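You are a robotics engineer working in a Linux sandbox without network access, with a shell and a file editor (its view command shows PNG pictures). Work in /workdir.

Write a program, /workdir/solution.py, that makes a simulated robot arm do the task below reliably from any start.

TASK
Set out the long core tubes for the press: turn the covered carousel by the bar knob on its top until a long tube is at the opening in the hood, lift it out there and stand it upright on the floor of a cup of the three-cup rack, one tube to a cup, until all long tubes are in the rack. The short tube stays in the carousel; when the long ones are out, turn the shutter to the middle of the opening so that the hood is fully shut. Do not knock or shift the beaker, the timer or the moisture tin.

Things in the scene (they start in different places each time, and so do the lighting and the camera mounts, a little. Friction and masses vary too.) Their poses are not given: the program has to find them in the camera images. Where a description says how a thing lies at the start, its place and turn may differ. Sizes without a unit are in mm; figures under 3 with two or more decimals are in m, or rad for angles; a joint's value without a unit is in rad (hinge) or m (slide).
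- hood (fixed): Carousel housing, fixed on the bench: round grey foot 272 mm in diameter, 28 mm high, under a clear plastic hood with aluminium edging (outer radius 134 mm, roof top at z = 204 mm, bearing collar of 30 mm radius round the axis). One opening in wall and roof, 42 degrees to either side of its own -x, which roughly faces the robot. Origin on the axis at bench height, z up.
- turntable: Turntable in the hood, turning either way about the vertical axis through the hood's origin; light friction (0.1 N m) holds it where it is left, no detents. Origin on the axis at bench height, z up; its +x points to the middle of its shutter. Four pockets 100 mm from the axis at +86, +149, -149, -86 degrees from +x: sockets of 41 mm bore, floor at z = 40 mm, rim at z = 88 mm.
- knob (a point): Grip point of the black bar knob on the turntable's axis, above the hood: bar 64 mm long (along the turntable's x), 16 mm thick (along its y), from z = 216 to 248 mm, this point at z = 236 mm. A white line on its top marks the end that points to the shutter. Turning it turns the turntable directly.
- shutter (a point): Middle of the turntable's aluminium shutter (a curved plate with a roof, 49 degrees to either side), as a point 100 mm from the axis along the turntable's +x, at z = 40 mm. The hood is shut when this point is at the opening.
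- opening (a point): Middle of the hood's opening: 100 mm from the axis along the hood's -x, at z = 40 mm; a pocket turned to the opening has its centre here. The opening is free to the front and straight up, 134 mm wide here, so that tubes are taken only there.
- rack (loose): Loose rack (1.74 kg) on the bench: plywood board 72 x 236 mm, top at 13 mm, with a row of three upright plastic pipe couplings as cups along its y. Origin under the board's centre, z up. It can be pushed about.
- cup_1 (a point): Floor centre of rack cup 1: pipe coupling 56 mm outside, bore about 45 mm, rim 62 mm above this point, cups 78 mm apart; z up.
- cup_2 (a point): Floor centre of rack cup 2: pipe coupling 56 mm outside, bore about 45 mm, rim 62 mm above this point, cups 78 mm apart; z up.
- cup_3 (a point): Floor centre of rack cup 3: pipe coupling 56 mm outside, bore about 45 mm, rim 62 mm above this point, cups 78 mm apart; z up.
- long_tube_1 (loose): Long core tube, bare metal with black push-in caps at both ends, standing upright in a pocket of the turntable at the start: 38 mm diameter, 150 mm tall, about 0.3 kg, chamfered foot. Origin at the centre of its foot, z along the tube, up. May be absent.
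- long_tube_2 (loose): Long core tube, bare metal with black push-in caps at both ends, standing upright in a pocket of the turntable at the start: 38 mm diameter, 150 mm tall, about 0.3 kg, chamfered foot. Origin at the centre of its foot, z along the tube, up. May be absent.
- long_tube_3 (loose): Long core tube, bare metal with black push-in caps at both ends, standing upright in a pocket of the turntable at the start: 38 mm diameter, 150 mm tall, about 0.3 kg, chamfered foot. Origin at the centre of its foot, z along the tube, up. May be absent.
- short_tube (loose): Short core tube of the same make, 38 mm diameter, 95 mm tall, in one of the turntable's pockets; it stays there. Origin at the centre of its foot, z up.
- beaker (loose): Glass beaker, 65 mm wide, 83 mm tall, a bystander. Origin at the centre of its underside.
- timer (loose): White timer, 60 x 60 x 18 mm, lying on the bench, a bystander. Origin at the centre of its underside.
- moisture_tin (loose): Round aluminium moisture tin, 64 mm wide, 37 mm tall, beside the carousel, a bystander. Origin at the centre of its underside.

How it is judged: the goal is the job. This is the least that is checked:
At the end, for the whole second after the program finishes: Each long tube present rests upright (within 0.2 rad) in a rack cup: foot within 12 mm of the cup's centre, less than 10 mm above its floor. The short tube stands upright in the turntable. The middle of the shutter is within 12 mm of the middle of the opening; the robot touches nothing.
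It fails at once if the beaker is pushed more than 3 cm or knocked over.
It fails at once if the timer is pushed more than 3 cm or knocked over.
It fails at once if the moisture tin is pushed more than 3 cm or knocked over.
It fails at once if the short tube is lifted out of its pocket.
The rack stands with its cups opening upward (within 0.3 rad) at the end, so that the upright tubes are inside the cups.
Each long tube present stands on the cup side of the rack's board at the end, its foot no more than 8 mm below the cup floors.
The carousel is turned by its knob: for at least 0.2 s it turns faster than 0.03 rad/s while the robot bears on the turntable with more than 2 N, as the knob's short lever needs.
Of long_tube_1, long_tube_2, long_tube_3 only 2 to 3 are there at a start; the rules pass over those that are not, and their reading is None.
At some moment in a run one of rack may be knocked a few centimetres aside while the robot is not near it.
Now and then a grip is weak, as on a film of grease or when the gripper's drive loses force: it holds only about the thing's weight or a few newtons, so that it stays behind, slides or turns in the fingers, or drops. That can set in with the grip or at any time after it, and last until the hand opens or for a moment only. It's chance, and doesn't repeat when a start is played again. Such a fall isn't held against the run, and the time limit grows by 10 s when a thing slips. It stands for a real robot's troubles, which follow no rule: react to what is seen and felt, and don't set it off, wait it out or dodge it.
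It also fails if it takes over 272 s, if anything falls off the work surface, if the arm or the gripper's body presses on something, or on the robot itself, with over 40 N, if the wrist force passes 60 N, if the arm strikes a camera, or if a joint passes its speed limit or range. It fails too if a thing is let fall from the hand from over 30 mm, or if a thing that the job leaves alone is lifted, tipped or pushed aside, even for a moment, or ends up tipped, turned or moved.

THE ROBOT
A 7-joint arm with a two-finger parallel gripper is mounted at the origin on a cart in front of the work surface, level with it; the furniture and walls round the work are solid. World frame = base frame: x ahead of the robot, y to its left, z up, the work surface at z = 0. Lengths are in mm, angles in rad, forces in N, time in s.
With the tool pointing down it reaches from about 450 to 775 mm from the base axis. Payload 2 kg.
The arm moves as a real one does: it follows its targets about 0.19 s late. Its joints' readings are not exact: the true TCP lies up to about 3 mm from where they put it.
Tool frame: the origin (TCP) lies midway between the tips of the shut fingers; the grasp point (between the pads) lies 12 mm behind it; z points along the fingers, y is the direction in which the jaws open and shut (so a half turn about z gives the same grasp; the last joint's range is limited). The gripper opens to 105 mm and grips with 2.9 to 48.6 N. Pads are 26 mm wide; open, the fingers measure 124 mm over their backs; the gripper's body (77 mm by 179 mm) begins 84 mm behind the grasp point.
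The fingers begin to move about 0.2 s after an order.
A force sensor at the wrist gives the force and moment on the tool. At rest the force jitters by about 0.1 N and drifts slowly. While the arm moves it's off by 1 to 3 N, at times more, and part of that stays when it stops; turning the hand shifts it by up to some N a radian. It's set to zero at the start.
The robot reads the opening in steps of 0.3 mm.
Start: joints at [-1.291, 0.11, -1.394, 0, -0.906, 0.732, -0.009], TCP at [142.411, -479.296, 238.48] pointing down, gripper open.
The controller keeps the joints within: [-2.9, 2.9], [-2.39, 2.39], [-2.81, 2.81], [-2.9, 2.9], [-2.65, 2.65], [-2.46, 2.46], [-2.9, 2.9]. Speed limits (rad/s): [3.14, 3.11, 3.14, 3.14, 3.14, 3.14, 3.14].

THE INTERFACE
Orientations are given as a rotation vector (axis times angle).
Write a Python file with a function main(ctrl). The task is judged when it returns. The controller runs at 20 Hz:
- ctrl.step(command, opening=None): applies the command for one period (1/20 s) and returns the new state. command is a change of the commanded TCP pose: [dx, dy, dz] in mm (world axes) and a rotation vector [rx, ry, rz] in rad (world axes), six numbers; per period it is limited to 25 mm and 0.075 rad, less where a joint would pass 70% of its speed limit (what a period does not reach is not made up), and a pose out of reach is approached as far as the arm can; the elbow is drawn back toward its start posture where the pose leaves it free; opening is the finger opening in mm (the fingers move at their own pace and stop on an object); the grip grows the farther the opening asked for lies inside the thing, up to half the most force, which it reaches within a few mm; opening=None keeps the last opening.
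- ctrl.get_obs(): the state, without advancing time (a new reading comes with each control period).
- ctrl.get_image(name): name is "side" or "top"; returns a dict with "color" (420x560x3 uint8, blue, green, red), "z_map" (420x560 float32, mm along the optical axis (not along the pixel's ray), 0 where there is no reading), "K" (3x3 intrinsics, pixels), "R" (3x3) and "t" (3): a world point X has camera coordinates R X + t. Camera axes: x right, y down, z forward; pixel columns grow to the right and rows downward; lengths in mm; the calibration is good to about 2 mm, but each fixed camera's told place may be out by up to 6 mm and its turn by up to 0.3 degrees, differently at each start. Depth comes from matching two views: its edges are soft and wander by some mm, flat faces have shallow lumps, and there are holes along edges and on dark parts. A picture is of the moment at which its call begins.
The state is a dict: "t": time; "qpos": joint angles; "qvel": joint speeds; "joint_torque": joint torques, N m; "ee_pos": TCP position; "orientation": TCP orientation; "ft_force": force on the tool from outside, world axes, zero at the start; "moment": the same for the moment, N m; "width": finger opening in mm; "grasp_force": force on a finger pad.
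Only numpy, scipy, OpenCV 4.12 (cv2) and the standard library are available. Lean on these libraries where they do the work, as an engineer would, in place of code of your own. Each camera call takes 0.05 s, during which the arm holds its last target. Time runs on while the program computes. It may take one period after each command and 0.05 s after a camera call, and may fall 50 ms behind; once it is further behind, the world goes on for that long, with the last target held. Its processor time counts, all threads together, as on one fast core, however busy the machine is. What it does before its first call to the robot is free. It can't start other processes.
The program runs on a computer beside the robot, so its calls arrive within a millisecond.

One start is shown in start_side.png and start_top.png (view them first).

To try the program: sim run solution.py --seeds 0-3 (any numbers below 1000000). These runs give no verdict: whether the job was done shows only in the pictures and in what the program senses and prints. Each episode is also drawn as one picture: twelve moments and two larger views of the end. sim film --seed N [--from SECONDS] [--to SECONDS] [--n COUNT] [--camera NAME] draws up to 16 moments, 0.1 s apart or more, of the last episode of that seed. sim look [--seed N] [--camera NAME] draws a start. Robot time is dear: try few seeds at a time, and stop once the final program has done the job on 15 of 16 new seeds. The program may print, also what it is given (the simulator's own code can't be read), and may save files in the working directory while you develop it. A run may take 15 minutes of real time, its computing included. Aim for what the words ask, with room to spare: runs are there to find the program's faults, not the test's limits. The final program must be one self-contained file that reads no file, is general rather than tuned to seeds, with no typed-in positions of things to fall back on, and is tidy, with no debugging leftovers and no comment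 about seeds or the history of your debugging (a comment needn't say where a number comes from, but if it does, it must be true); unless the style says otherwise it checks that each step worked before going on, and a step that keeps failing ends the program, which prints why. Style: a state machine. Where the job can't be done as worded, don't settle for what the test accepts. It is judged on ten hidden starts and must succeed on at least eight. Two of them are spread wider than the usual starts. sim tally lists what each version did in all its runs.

```bash
cd /workdir; ls -la; sim --help; nproc; python3 -V
```

View /workdir/start_side.png

View /workdir/start_top.png

```text
total 684
drwxr-xr-x  3 agent agent   4096 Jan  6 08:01 .
drwxr-xr-x 23 root  root    4096 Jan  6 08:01 ..
drwxr-xr-x  2 agent agent   4096 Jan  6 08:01 pics
-rw-r--r--  1 agent agent 392723 Jan  1  1970 start_side.png
-rw-r--r--  1 agent agent 294023 Jan  1  1970 start_top.png
usage: sim [-h] {run,look,film,tally} ...

positional arguments:
  {run,look,film,tally}

options:
  -h, --help            show this help message and exit
4
Python 3.13.15
```

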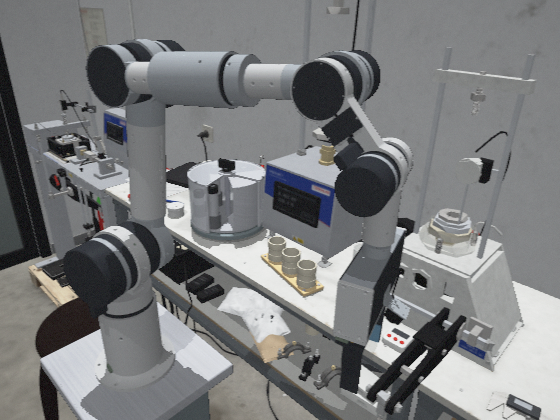

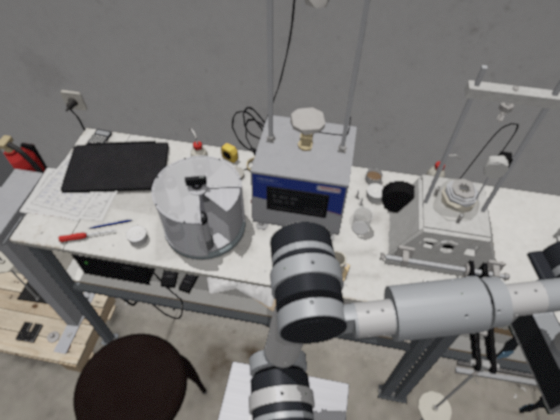

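```bash
cd /workdir; for c in run look film tally; do sim $c --help; done; ls pics; python3 -c "import numpy,scipy,cv2;print(numpy.__version__,scipy.__version__,cv2.__version__)"; python3 -c "import matplotlib"; sim tally
```

```text
usage: sim run [-h] [--seeds SEEDS] [--film] program

positional arguments:
  program

options:
  -h, --help     show this help message and exit
  --seeds SEEDS
  --film
usage: sim look [-h] [--seed SEED] [--camera CAMERA]

options:
  -h, --help       show this help message and exit
  --seed SEED
  --camera CAMERA
usage: sim film [-h] [--seed SEED] [--from START] [--to STOP] [--n N]
                [--camera CAMERA]

options:
  -h, --help       show this help message and exit
  --seed SEED
  --from START
  --to STOP
  --n N
  --camera CAMERA
usage: sim tally [-h] [program]

positional arguments:
  program

options:
  -h, --help  show this help message and exit
2.3.5 1.16.1 4.12.0
no runs yet
Traceback (most recent call last):
  File "<string>", line 1, in <module>
    import matplotlib
ModuleNotFoundError: No module named 'matplotlib'
```

```bash
cd /workdir; mkdir -p data; cat > grab.py <<'E'
import numpy as np, pickle, time, os
def main(ctrl):
    o=ctrl.get_obs(); print(o)
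    d={'obs':o}
    for n in ('side','top'):
        d[n]=[ctrl.get_image(n) for _ in range(4)]
        print(n,d[n][0]['K'],d[n][0]['R'],-d[n][0]['R'].T@d[n][0]['t'])
    k=len(os.listdir('data'))
    pickle.dump(d,open(f'data/g{time.time():.3f}.pkl','wb'))
E
time sim run grab.py --seeds 0-1; ls data pics
```

```text
seed 0: ran (1.82 s, 0.12 s of it while the program computed)
  peaks (forces smoothed over 0.04 s; joint_speed as a share of its limit): {'wrist_N': 0.02, 'joint_speed': 0.0}
  printed:
    {'t': 0.0, 'qpos': array([-1.29090158e+00,  1.10660370e-01, -1.39455435e+00,  7.58447708e-05,
           -9.06104486e-01,  7.31700049e-01, -8.89772134e-03]), 'qvel': array([-0.00396125, -0.00164433, -0.0030987 , -0.00064125,  0.00204091,
            0.00659707,  0.00071618]), 'joint_torque': array([-7.36963542e-02, -2.10585165e+01,  2.05582866e+01, -5.43915585e-01,
            1.47120412e+00, -9.48610788e-03,  6.95693190e-02]), 'ee_pos': array([ 142.36160168, -479.01497075,  237.87433445]), 'orientation': array([-1.87801025e+00, -2.51710794e+00, -1.45012291e-03]), 'ft_force': array([0., 0., 0.]), 'moment': array([-0.00299277, -0.00193583, -0.0045016 ]), 'grasp_force': 0.0, 'width': 105.084}
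    side [[430.45343537   0.         280.94018783]
     [  0.         430.45343537 203.50674562]
     [  0.           0.           1.        ]] [[ 0.66301079 -0.74831056 -0.02116606]
     [-0.34300671 -0.27853321 -0.89708731]
     [ 0.66540446  0.60203867 -0.44134606]] [-308.24985779 -712.61932961  734.45392497]
    top [[435.20745379   0.         281.77582975]
     [  0.         435.20745379 215.94716914]
     [  0.           0.           1.        ]] [[ 0.15790292 -0.98744796  0.00363173]
     [-0.77176648 -0.12570592 -0.62335746]
     [ 0.61598958  0.09562712 -0.78192857]] [-224.24572665  -20.32962149 1183.01467651]
seed 1: ran (1.7 s)
  peaks (forces smoothed over 0.04 s; joint_speed as a share of its limit): {'wrist_N': 0.02, 'joint_speed': 0.0}
  printed:
    {'t': 0.0, 'qpos': array([-1.29089994e+00,  1.10661866e-01, -1.39455663e+00,  7.42193343e-05,
           -9.06104025e-01,  7.31704368e-01, -8.90094901e-03]), 'qvel': array([-0.00338793, -0.0001883 ,  0.00438141,  0.0027505 ,  0.00253305,
            0.00362108,  0.00183942]), 'joint_torque': array([-6.35514432e-02, -2.09830288e+01,  2.05945764e+01, -4.54055836e-01,
            1.53844767e+00,  1.95064854e-02,  6.83873835e-02]), 'ee_pos': array([ 142.3611413 , -479.0128584 ,  237.87258688]), 'orientation': array([-1.87800004e+00, -2.51710675e+00, -1.45534497e-03]), 'ft_force': array([0., 0., 0.]), 'moment': array([ 0.00444223, -0.01016361,  0.00300701]), 'grasp_force': 0.0, 'width': 105.084}
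    side [[430.45343537   0.         280.94018783]
     [  0.         430.45343537 203.50674562]
     [  0.           0.           1.        ]] [[ 0.66798191 -0.7441262  -0.00873917]
     [-0.35586077 -0.30908882 -0.88194513]
     [ 0.6535773   0.59223332 -0.47127106]] [-290.66755336 -707.62772681  757.65648879]
    top [[435.20745379   0.         281.77582975]
     [  0.         435.20745379 215.94716914]
     [  0.           0.           1.        ]] [[ 0.13344    -0.99093829 -0.01533199]
     [-0.78907964 -0.09687216 -0.60660457]
     [ 0.59962245  0.09304348 -0.79485585]] [-224.46949641  -31.02021604 1178.53092407]
2 run
data:
g1799222595.511.pkl
g1799222601.386.pkl

pics:

real	0m46.645s
user	0m0.029s
sys	0m0.013s
```

```bash
cd /workdir; cat > viz.py <<'E'
import numpy as np, pickle, cv2, glob
def cloud(im):
    z=im['z_map'];K=im['K'];v,u=np.mgrid[:z.shape[0],:z.shape[1]]
    P=np.stack([(u-K[0,2])/K[0,0]*z,(v-K[1,2])/K[1,1]*z,z],-1)
    W=(P-im['t'])@im['R']; W[z==0]=np.nan
    return W
def proj(im,X):
    c=np.asarray(X,float)@im['R'].T+im['t']; p=c@im['K'].T; return p[...,:2]/p[...,2:]
def crop(im,X,h=70,s=5,lo=-10,hi=260):
    u,v=proj(im,X).astype(int); u=int(np.clip(u,h,560-h)); v=int(np.clip(v,h,420-h))
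    W=cloud(im); c=im['color'][v-h:v+h,u-h:u+h]; z=W[v-h:v+h,u-h:u+h,2]
    d=cv2.applyColorMap((np.clip((np.nan_to_num(z)-lo)/(hi-lo),0,1)*255).astype(np.uint8),cv2.COLORMAP_TURBO); d[np.isnan(z)]=0
    return np.hstack([cv2.resize(c,None,fx=s,fy=s,interpolation=cv2.INTER_CUBIC),cv2.resize(d,None,fx=s,fy=s,interpolation=cv2.INTER_NEAREST)])
def bev(im,s=1.2,lo=-10,hi=260):
    W=cloud(im).reshape(-1,3); W=W[np.isfinite(W[:,0])]; W=W[(W[:,2]<400)&(W[:,2]>-30)]; W=W[np.argsort(W[:,2])]
    I=np.zeros((int(700*s),int(1200*s),3),np.uint8)
    col=cv2.applyColorMap((np.clip((W[:,2]-lo)/(hi-lo),0,1)*255).astype(np.uint8)[:,None],cv2.COLORMAP_TURBO)[:,0]
    for p,c in zip(W,col): cv2.circle(I,(int((600-p[1])*s),int((1000-p[0])*s)),1,c.tolist(),-1)
    for x in range(300,1001,100): cv2.putText(I,str(x),(0,int((1000-x)*s)),0,.4,(255,255,255))
    for y in range(-600,601,100): cv2.putText(I,str(y),(int((600-y)*s),12),0,.4,(255,255,255))
    return I
E
python3 -c "
from viz import *
fs=sorted(glob.glob('data/g*'))
for i,f in enumerate(fs):
    d=pickle.load(open(f,'rb'))
    cv2.imwrite(f'pics/c{i}.png',np.vstack([crop(d[n][0],[560,260,120]) for n in ('side','top')]))
    cv2.imwrite(f'pics/b{i}.png',np.vstack([bev(d[n][0]) for n in ('side','top')]))
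"
```

View /workdir/pics/c0.png

View /workdir/pics/b0.png

View /workdir/pics/c1.png

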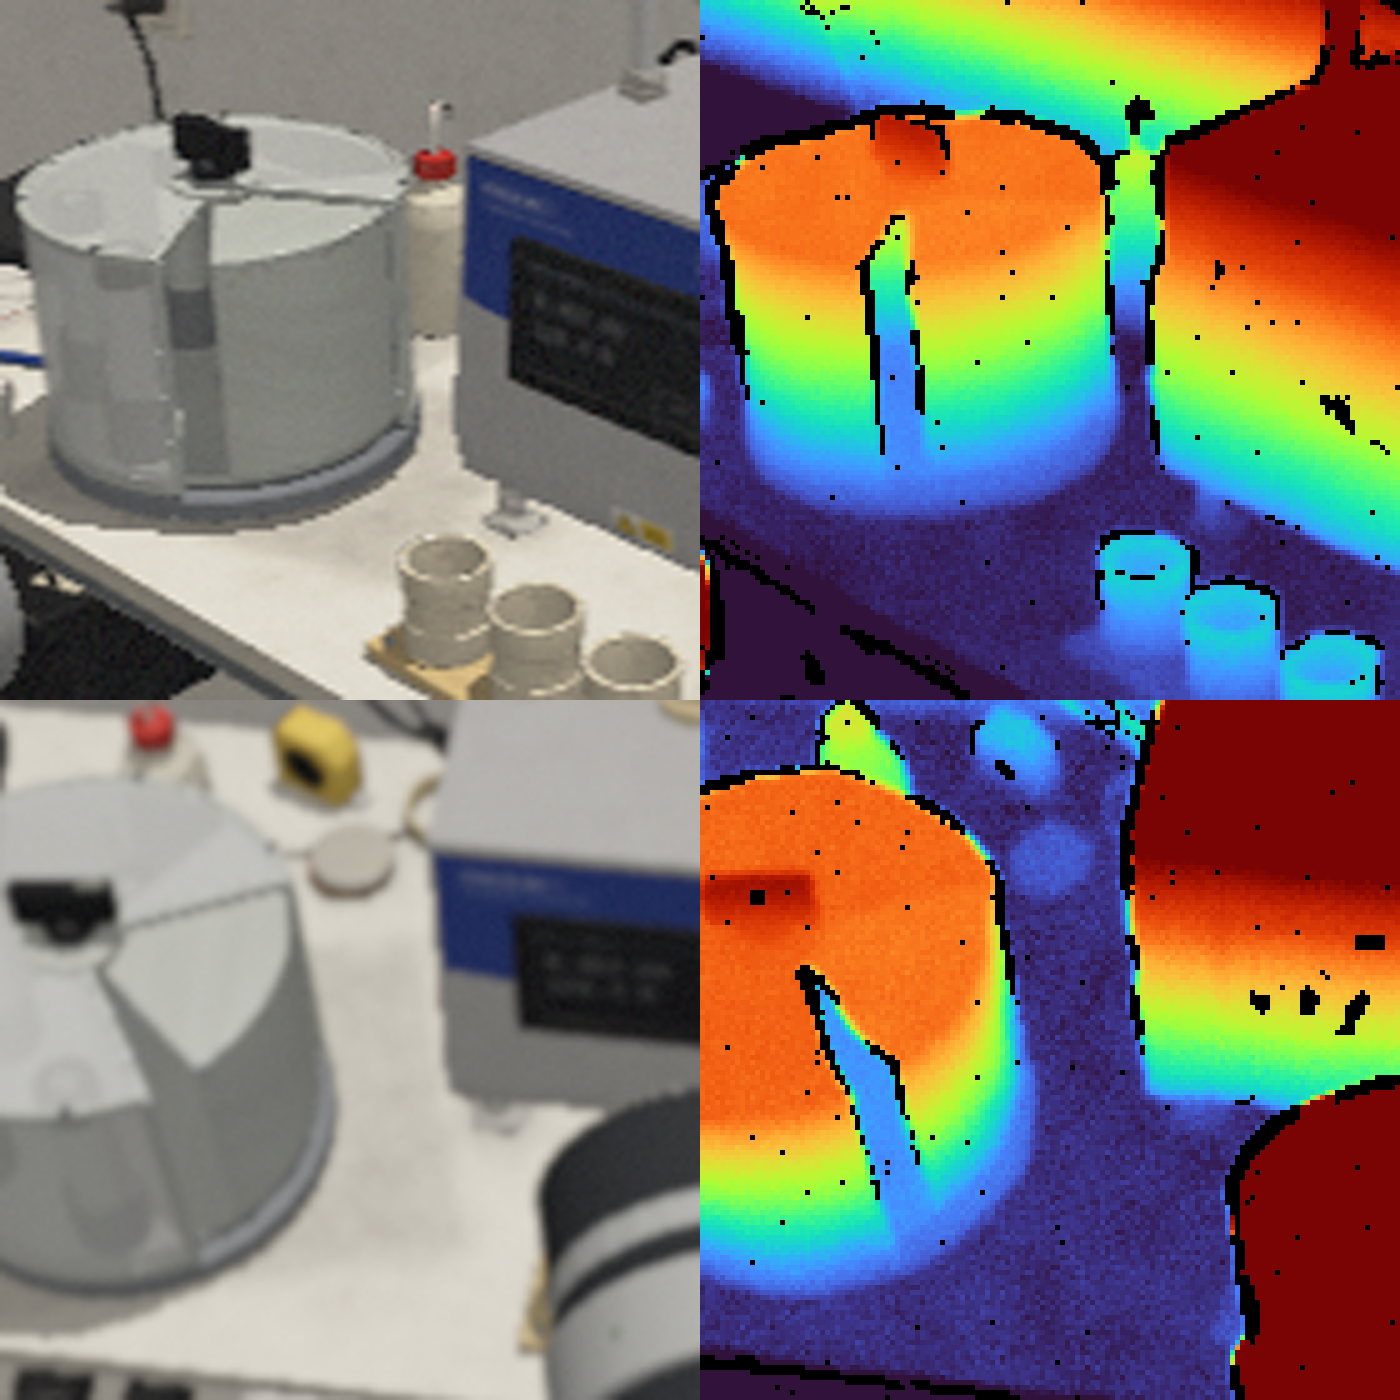

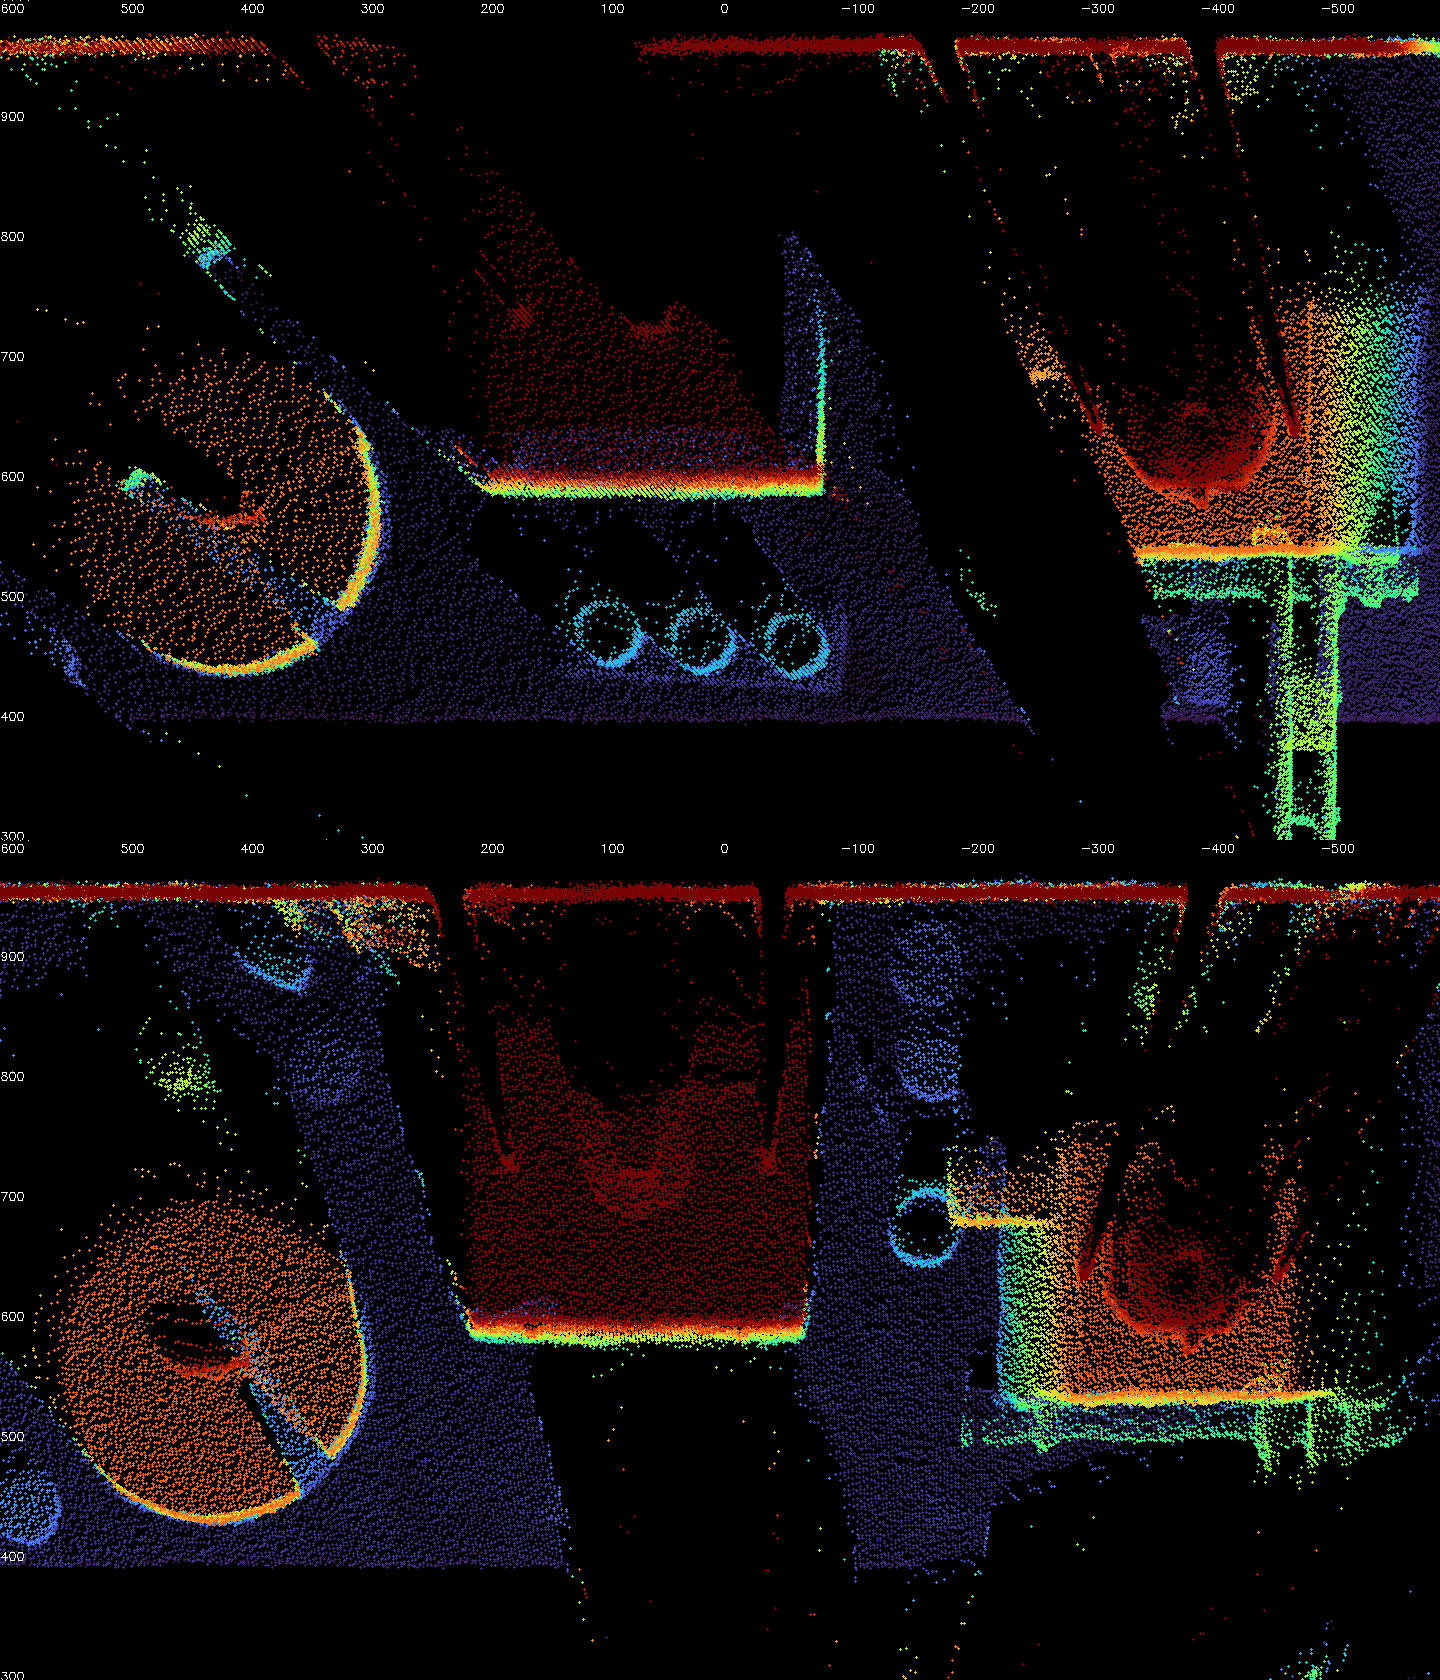

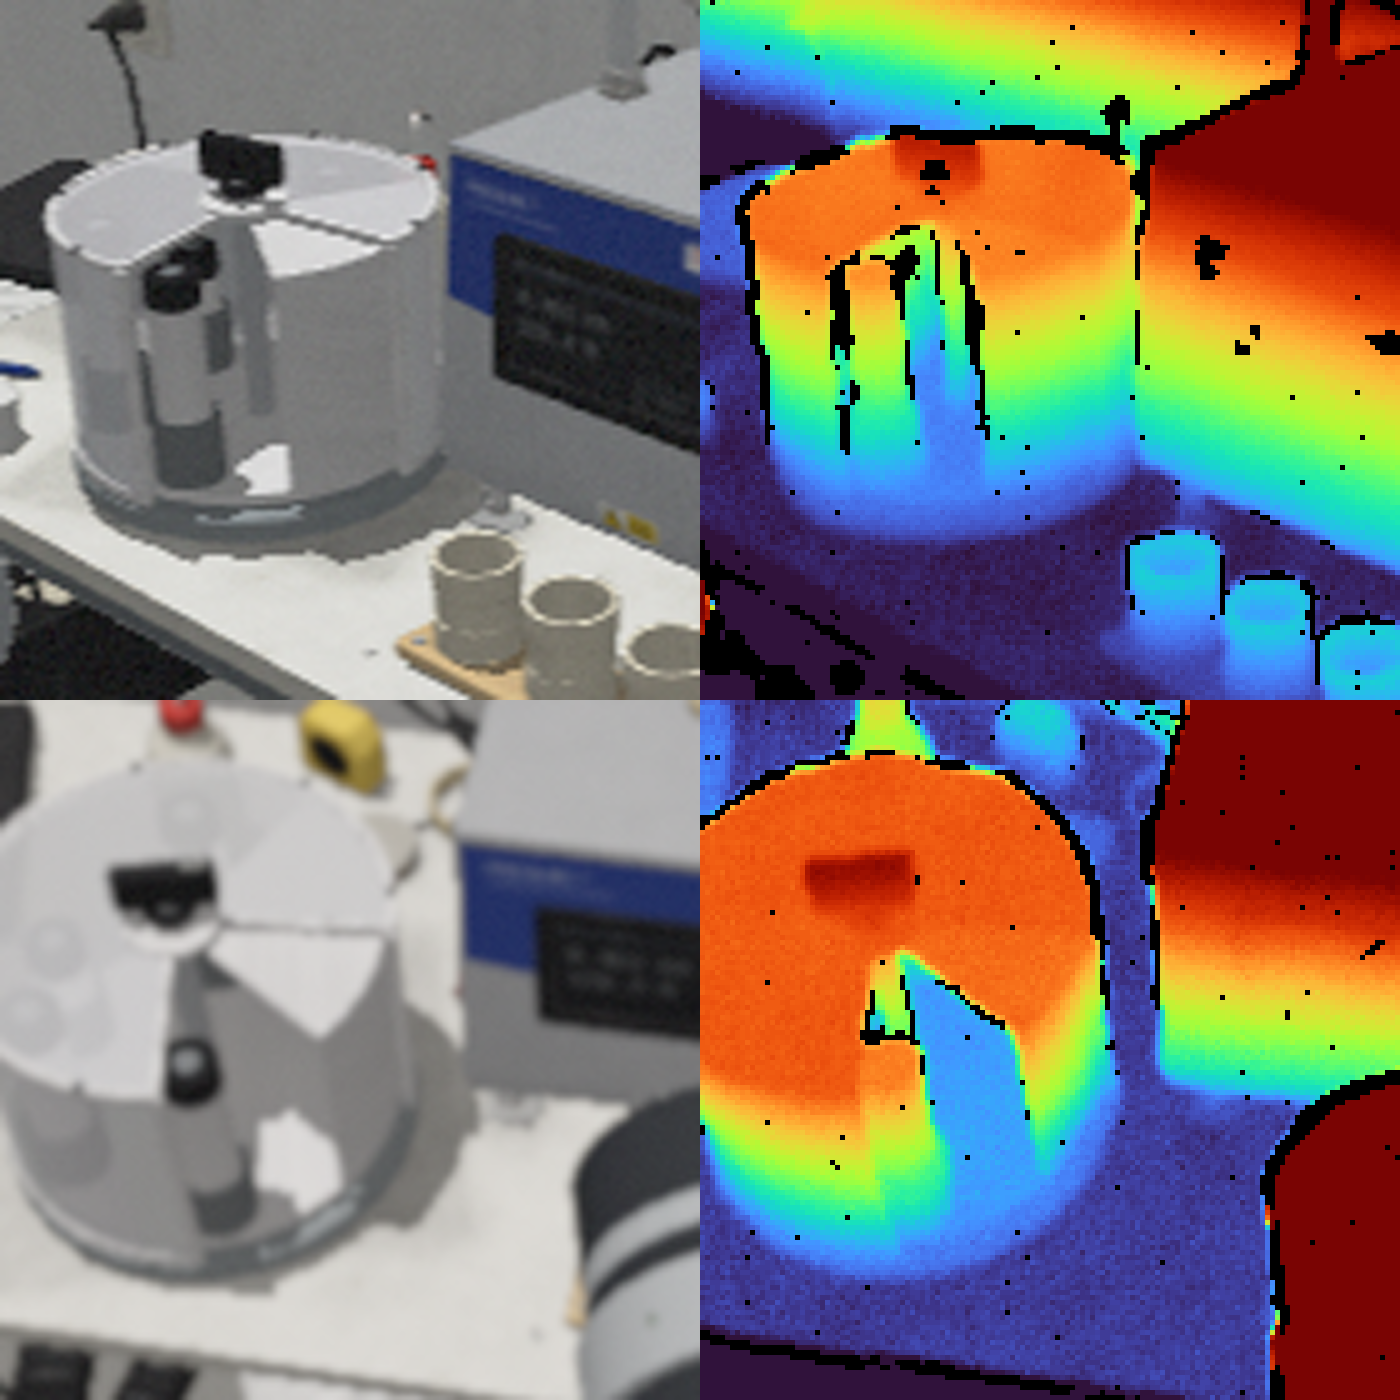

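```bash
cd /workdir; time sim look --seed 2; sim look --seed 2 --camera foo; ls -la pics . ; sim film --seed 0 --n 2
```

```text
picture: /workdir/pics/look_1.png
.:
total 696
drwxr-xr-x  4 agent agent   4096 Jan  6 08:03 .
drwxr-xr-x 23 root  root    4096 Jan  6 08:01 ..
drwxr-xr-x  2 agent agent   4096 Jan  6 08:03 data
-rw-r--r--  1 agent agent    343 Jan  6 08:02 grab.py
drwxr-xr-x  2 agent agent   4096 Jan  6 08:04 pics
-rw-r--r--  1 agent agent 392723 Jan  1  1970 start_side.png
-rw-r--r--  1 agent agent 294023 Jan  1  1970 start_top.png
-rw-r--r--  1 agent agent   1420 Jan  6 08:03 viz.py

pics:
total 5328
drwxr-xr-x 2 agent agent    4096 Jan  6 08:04 .
drwxr-xr-x 4 agent agent    4096 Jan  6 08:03 ..
-rw-r--r-- 1 agent agent 1161170 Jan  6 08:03 b0.png
-rw-r--r-- 1 agent agent 1135687 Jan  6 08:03 b1.png
-rw-r--r-- 1 agent agent 1374117 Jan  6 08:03 c0.png
-rw-r--r-- 1 agent agent 1379378 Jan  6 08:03 c1.png
-rw-r--r-- 1 agent agent  388293 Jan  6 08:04 look_1.png
picture: /workdir/pics/part_0_0.png

real	0m17.949s
user	0m0.056s
sys	0m0.016s
refused: cameras: side, top
```

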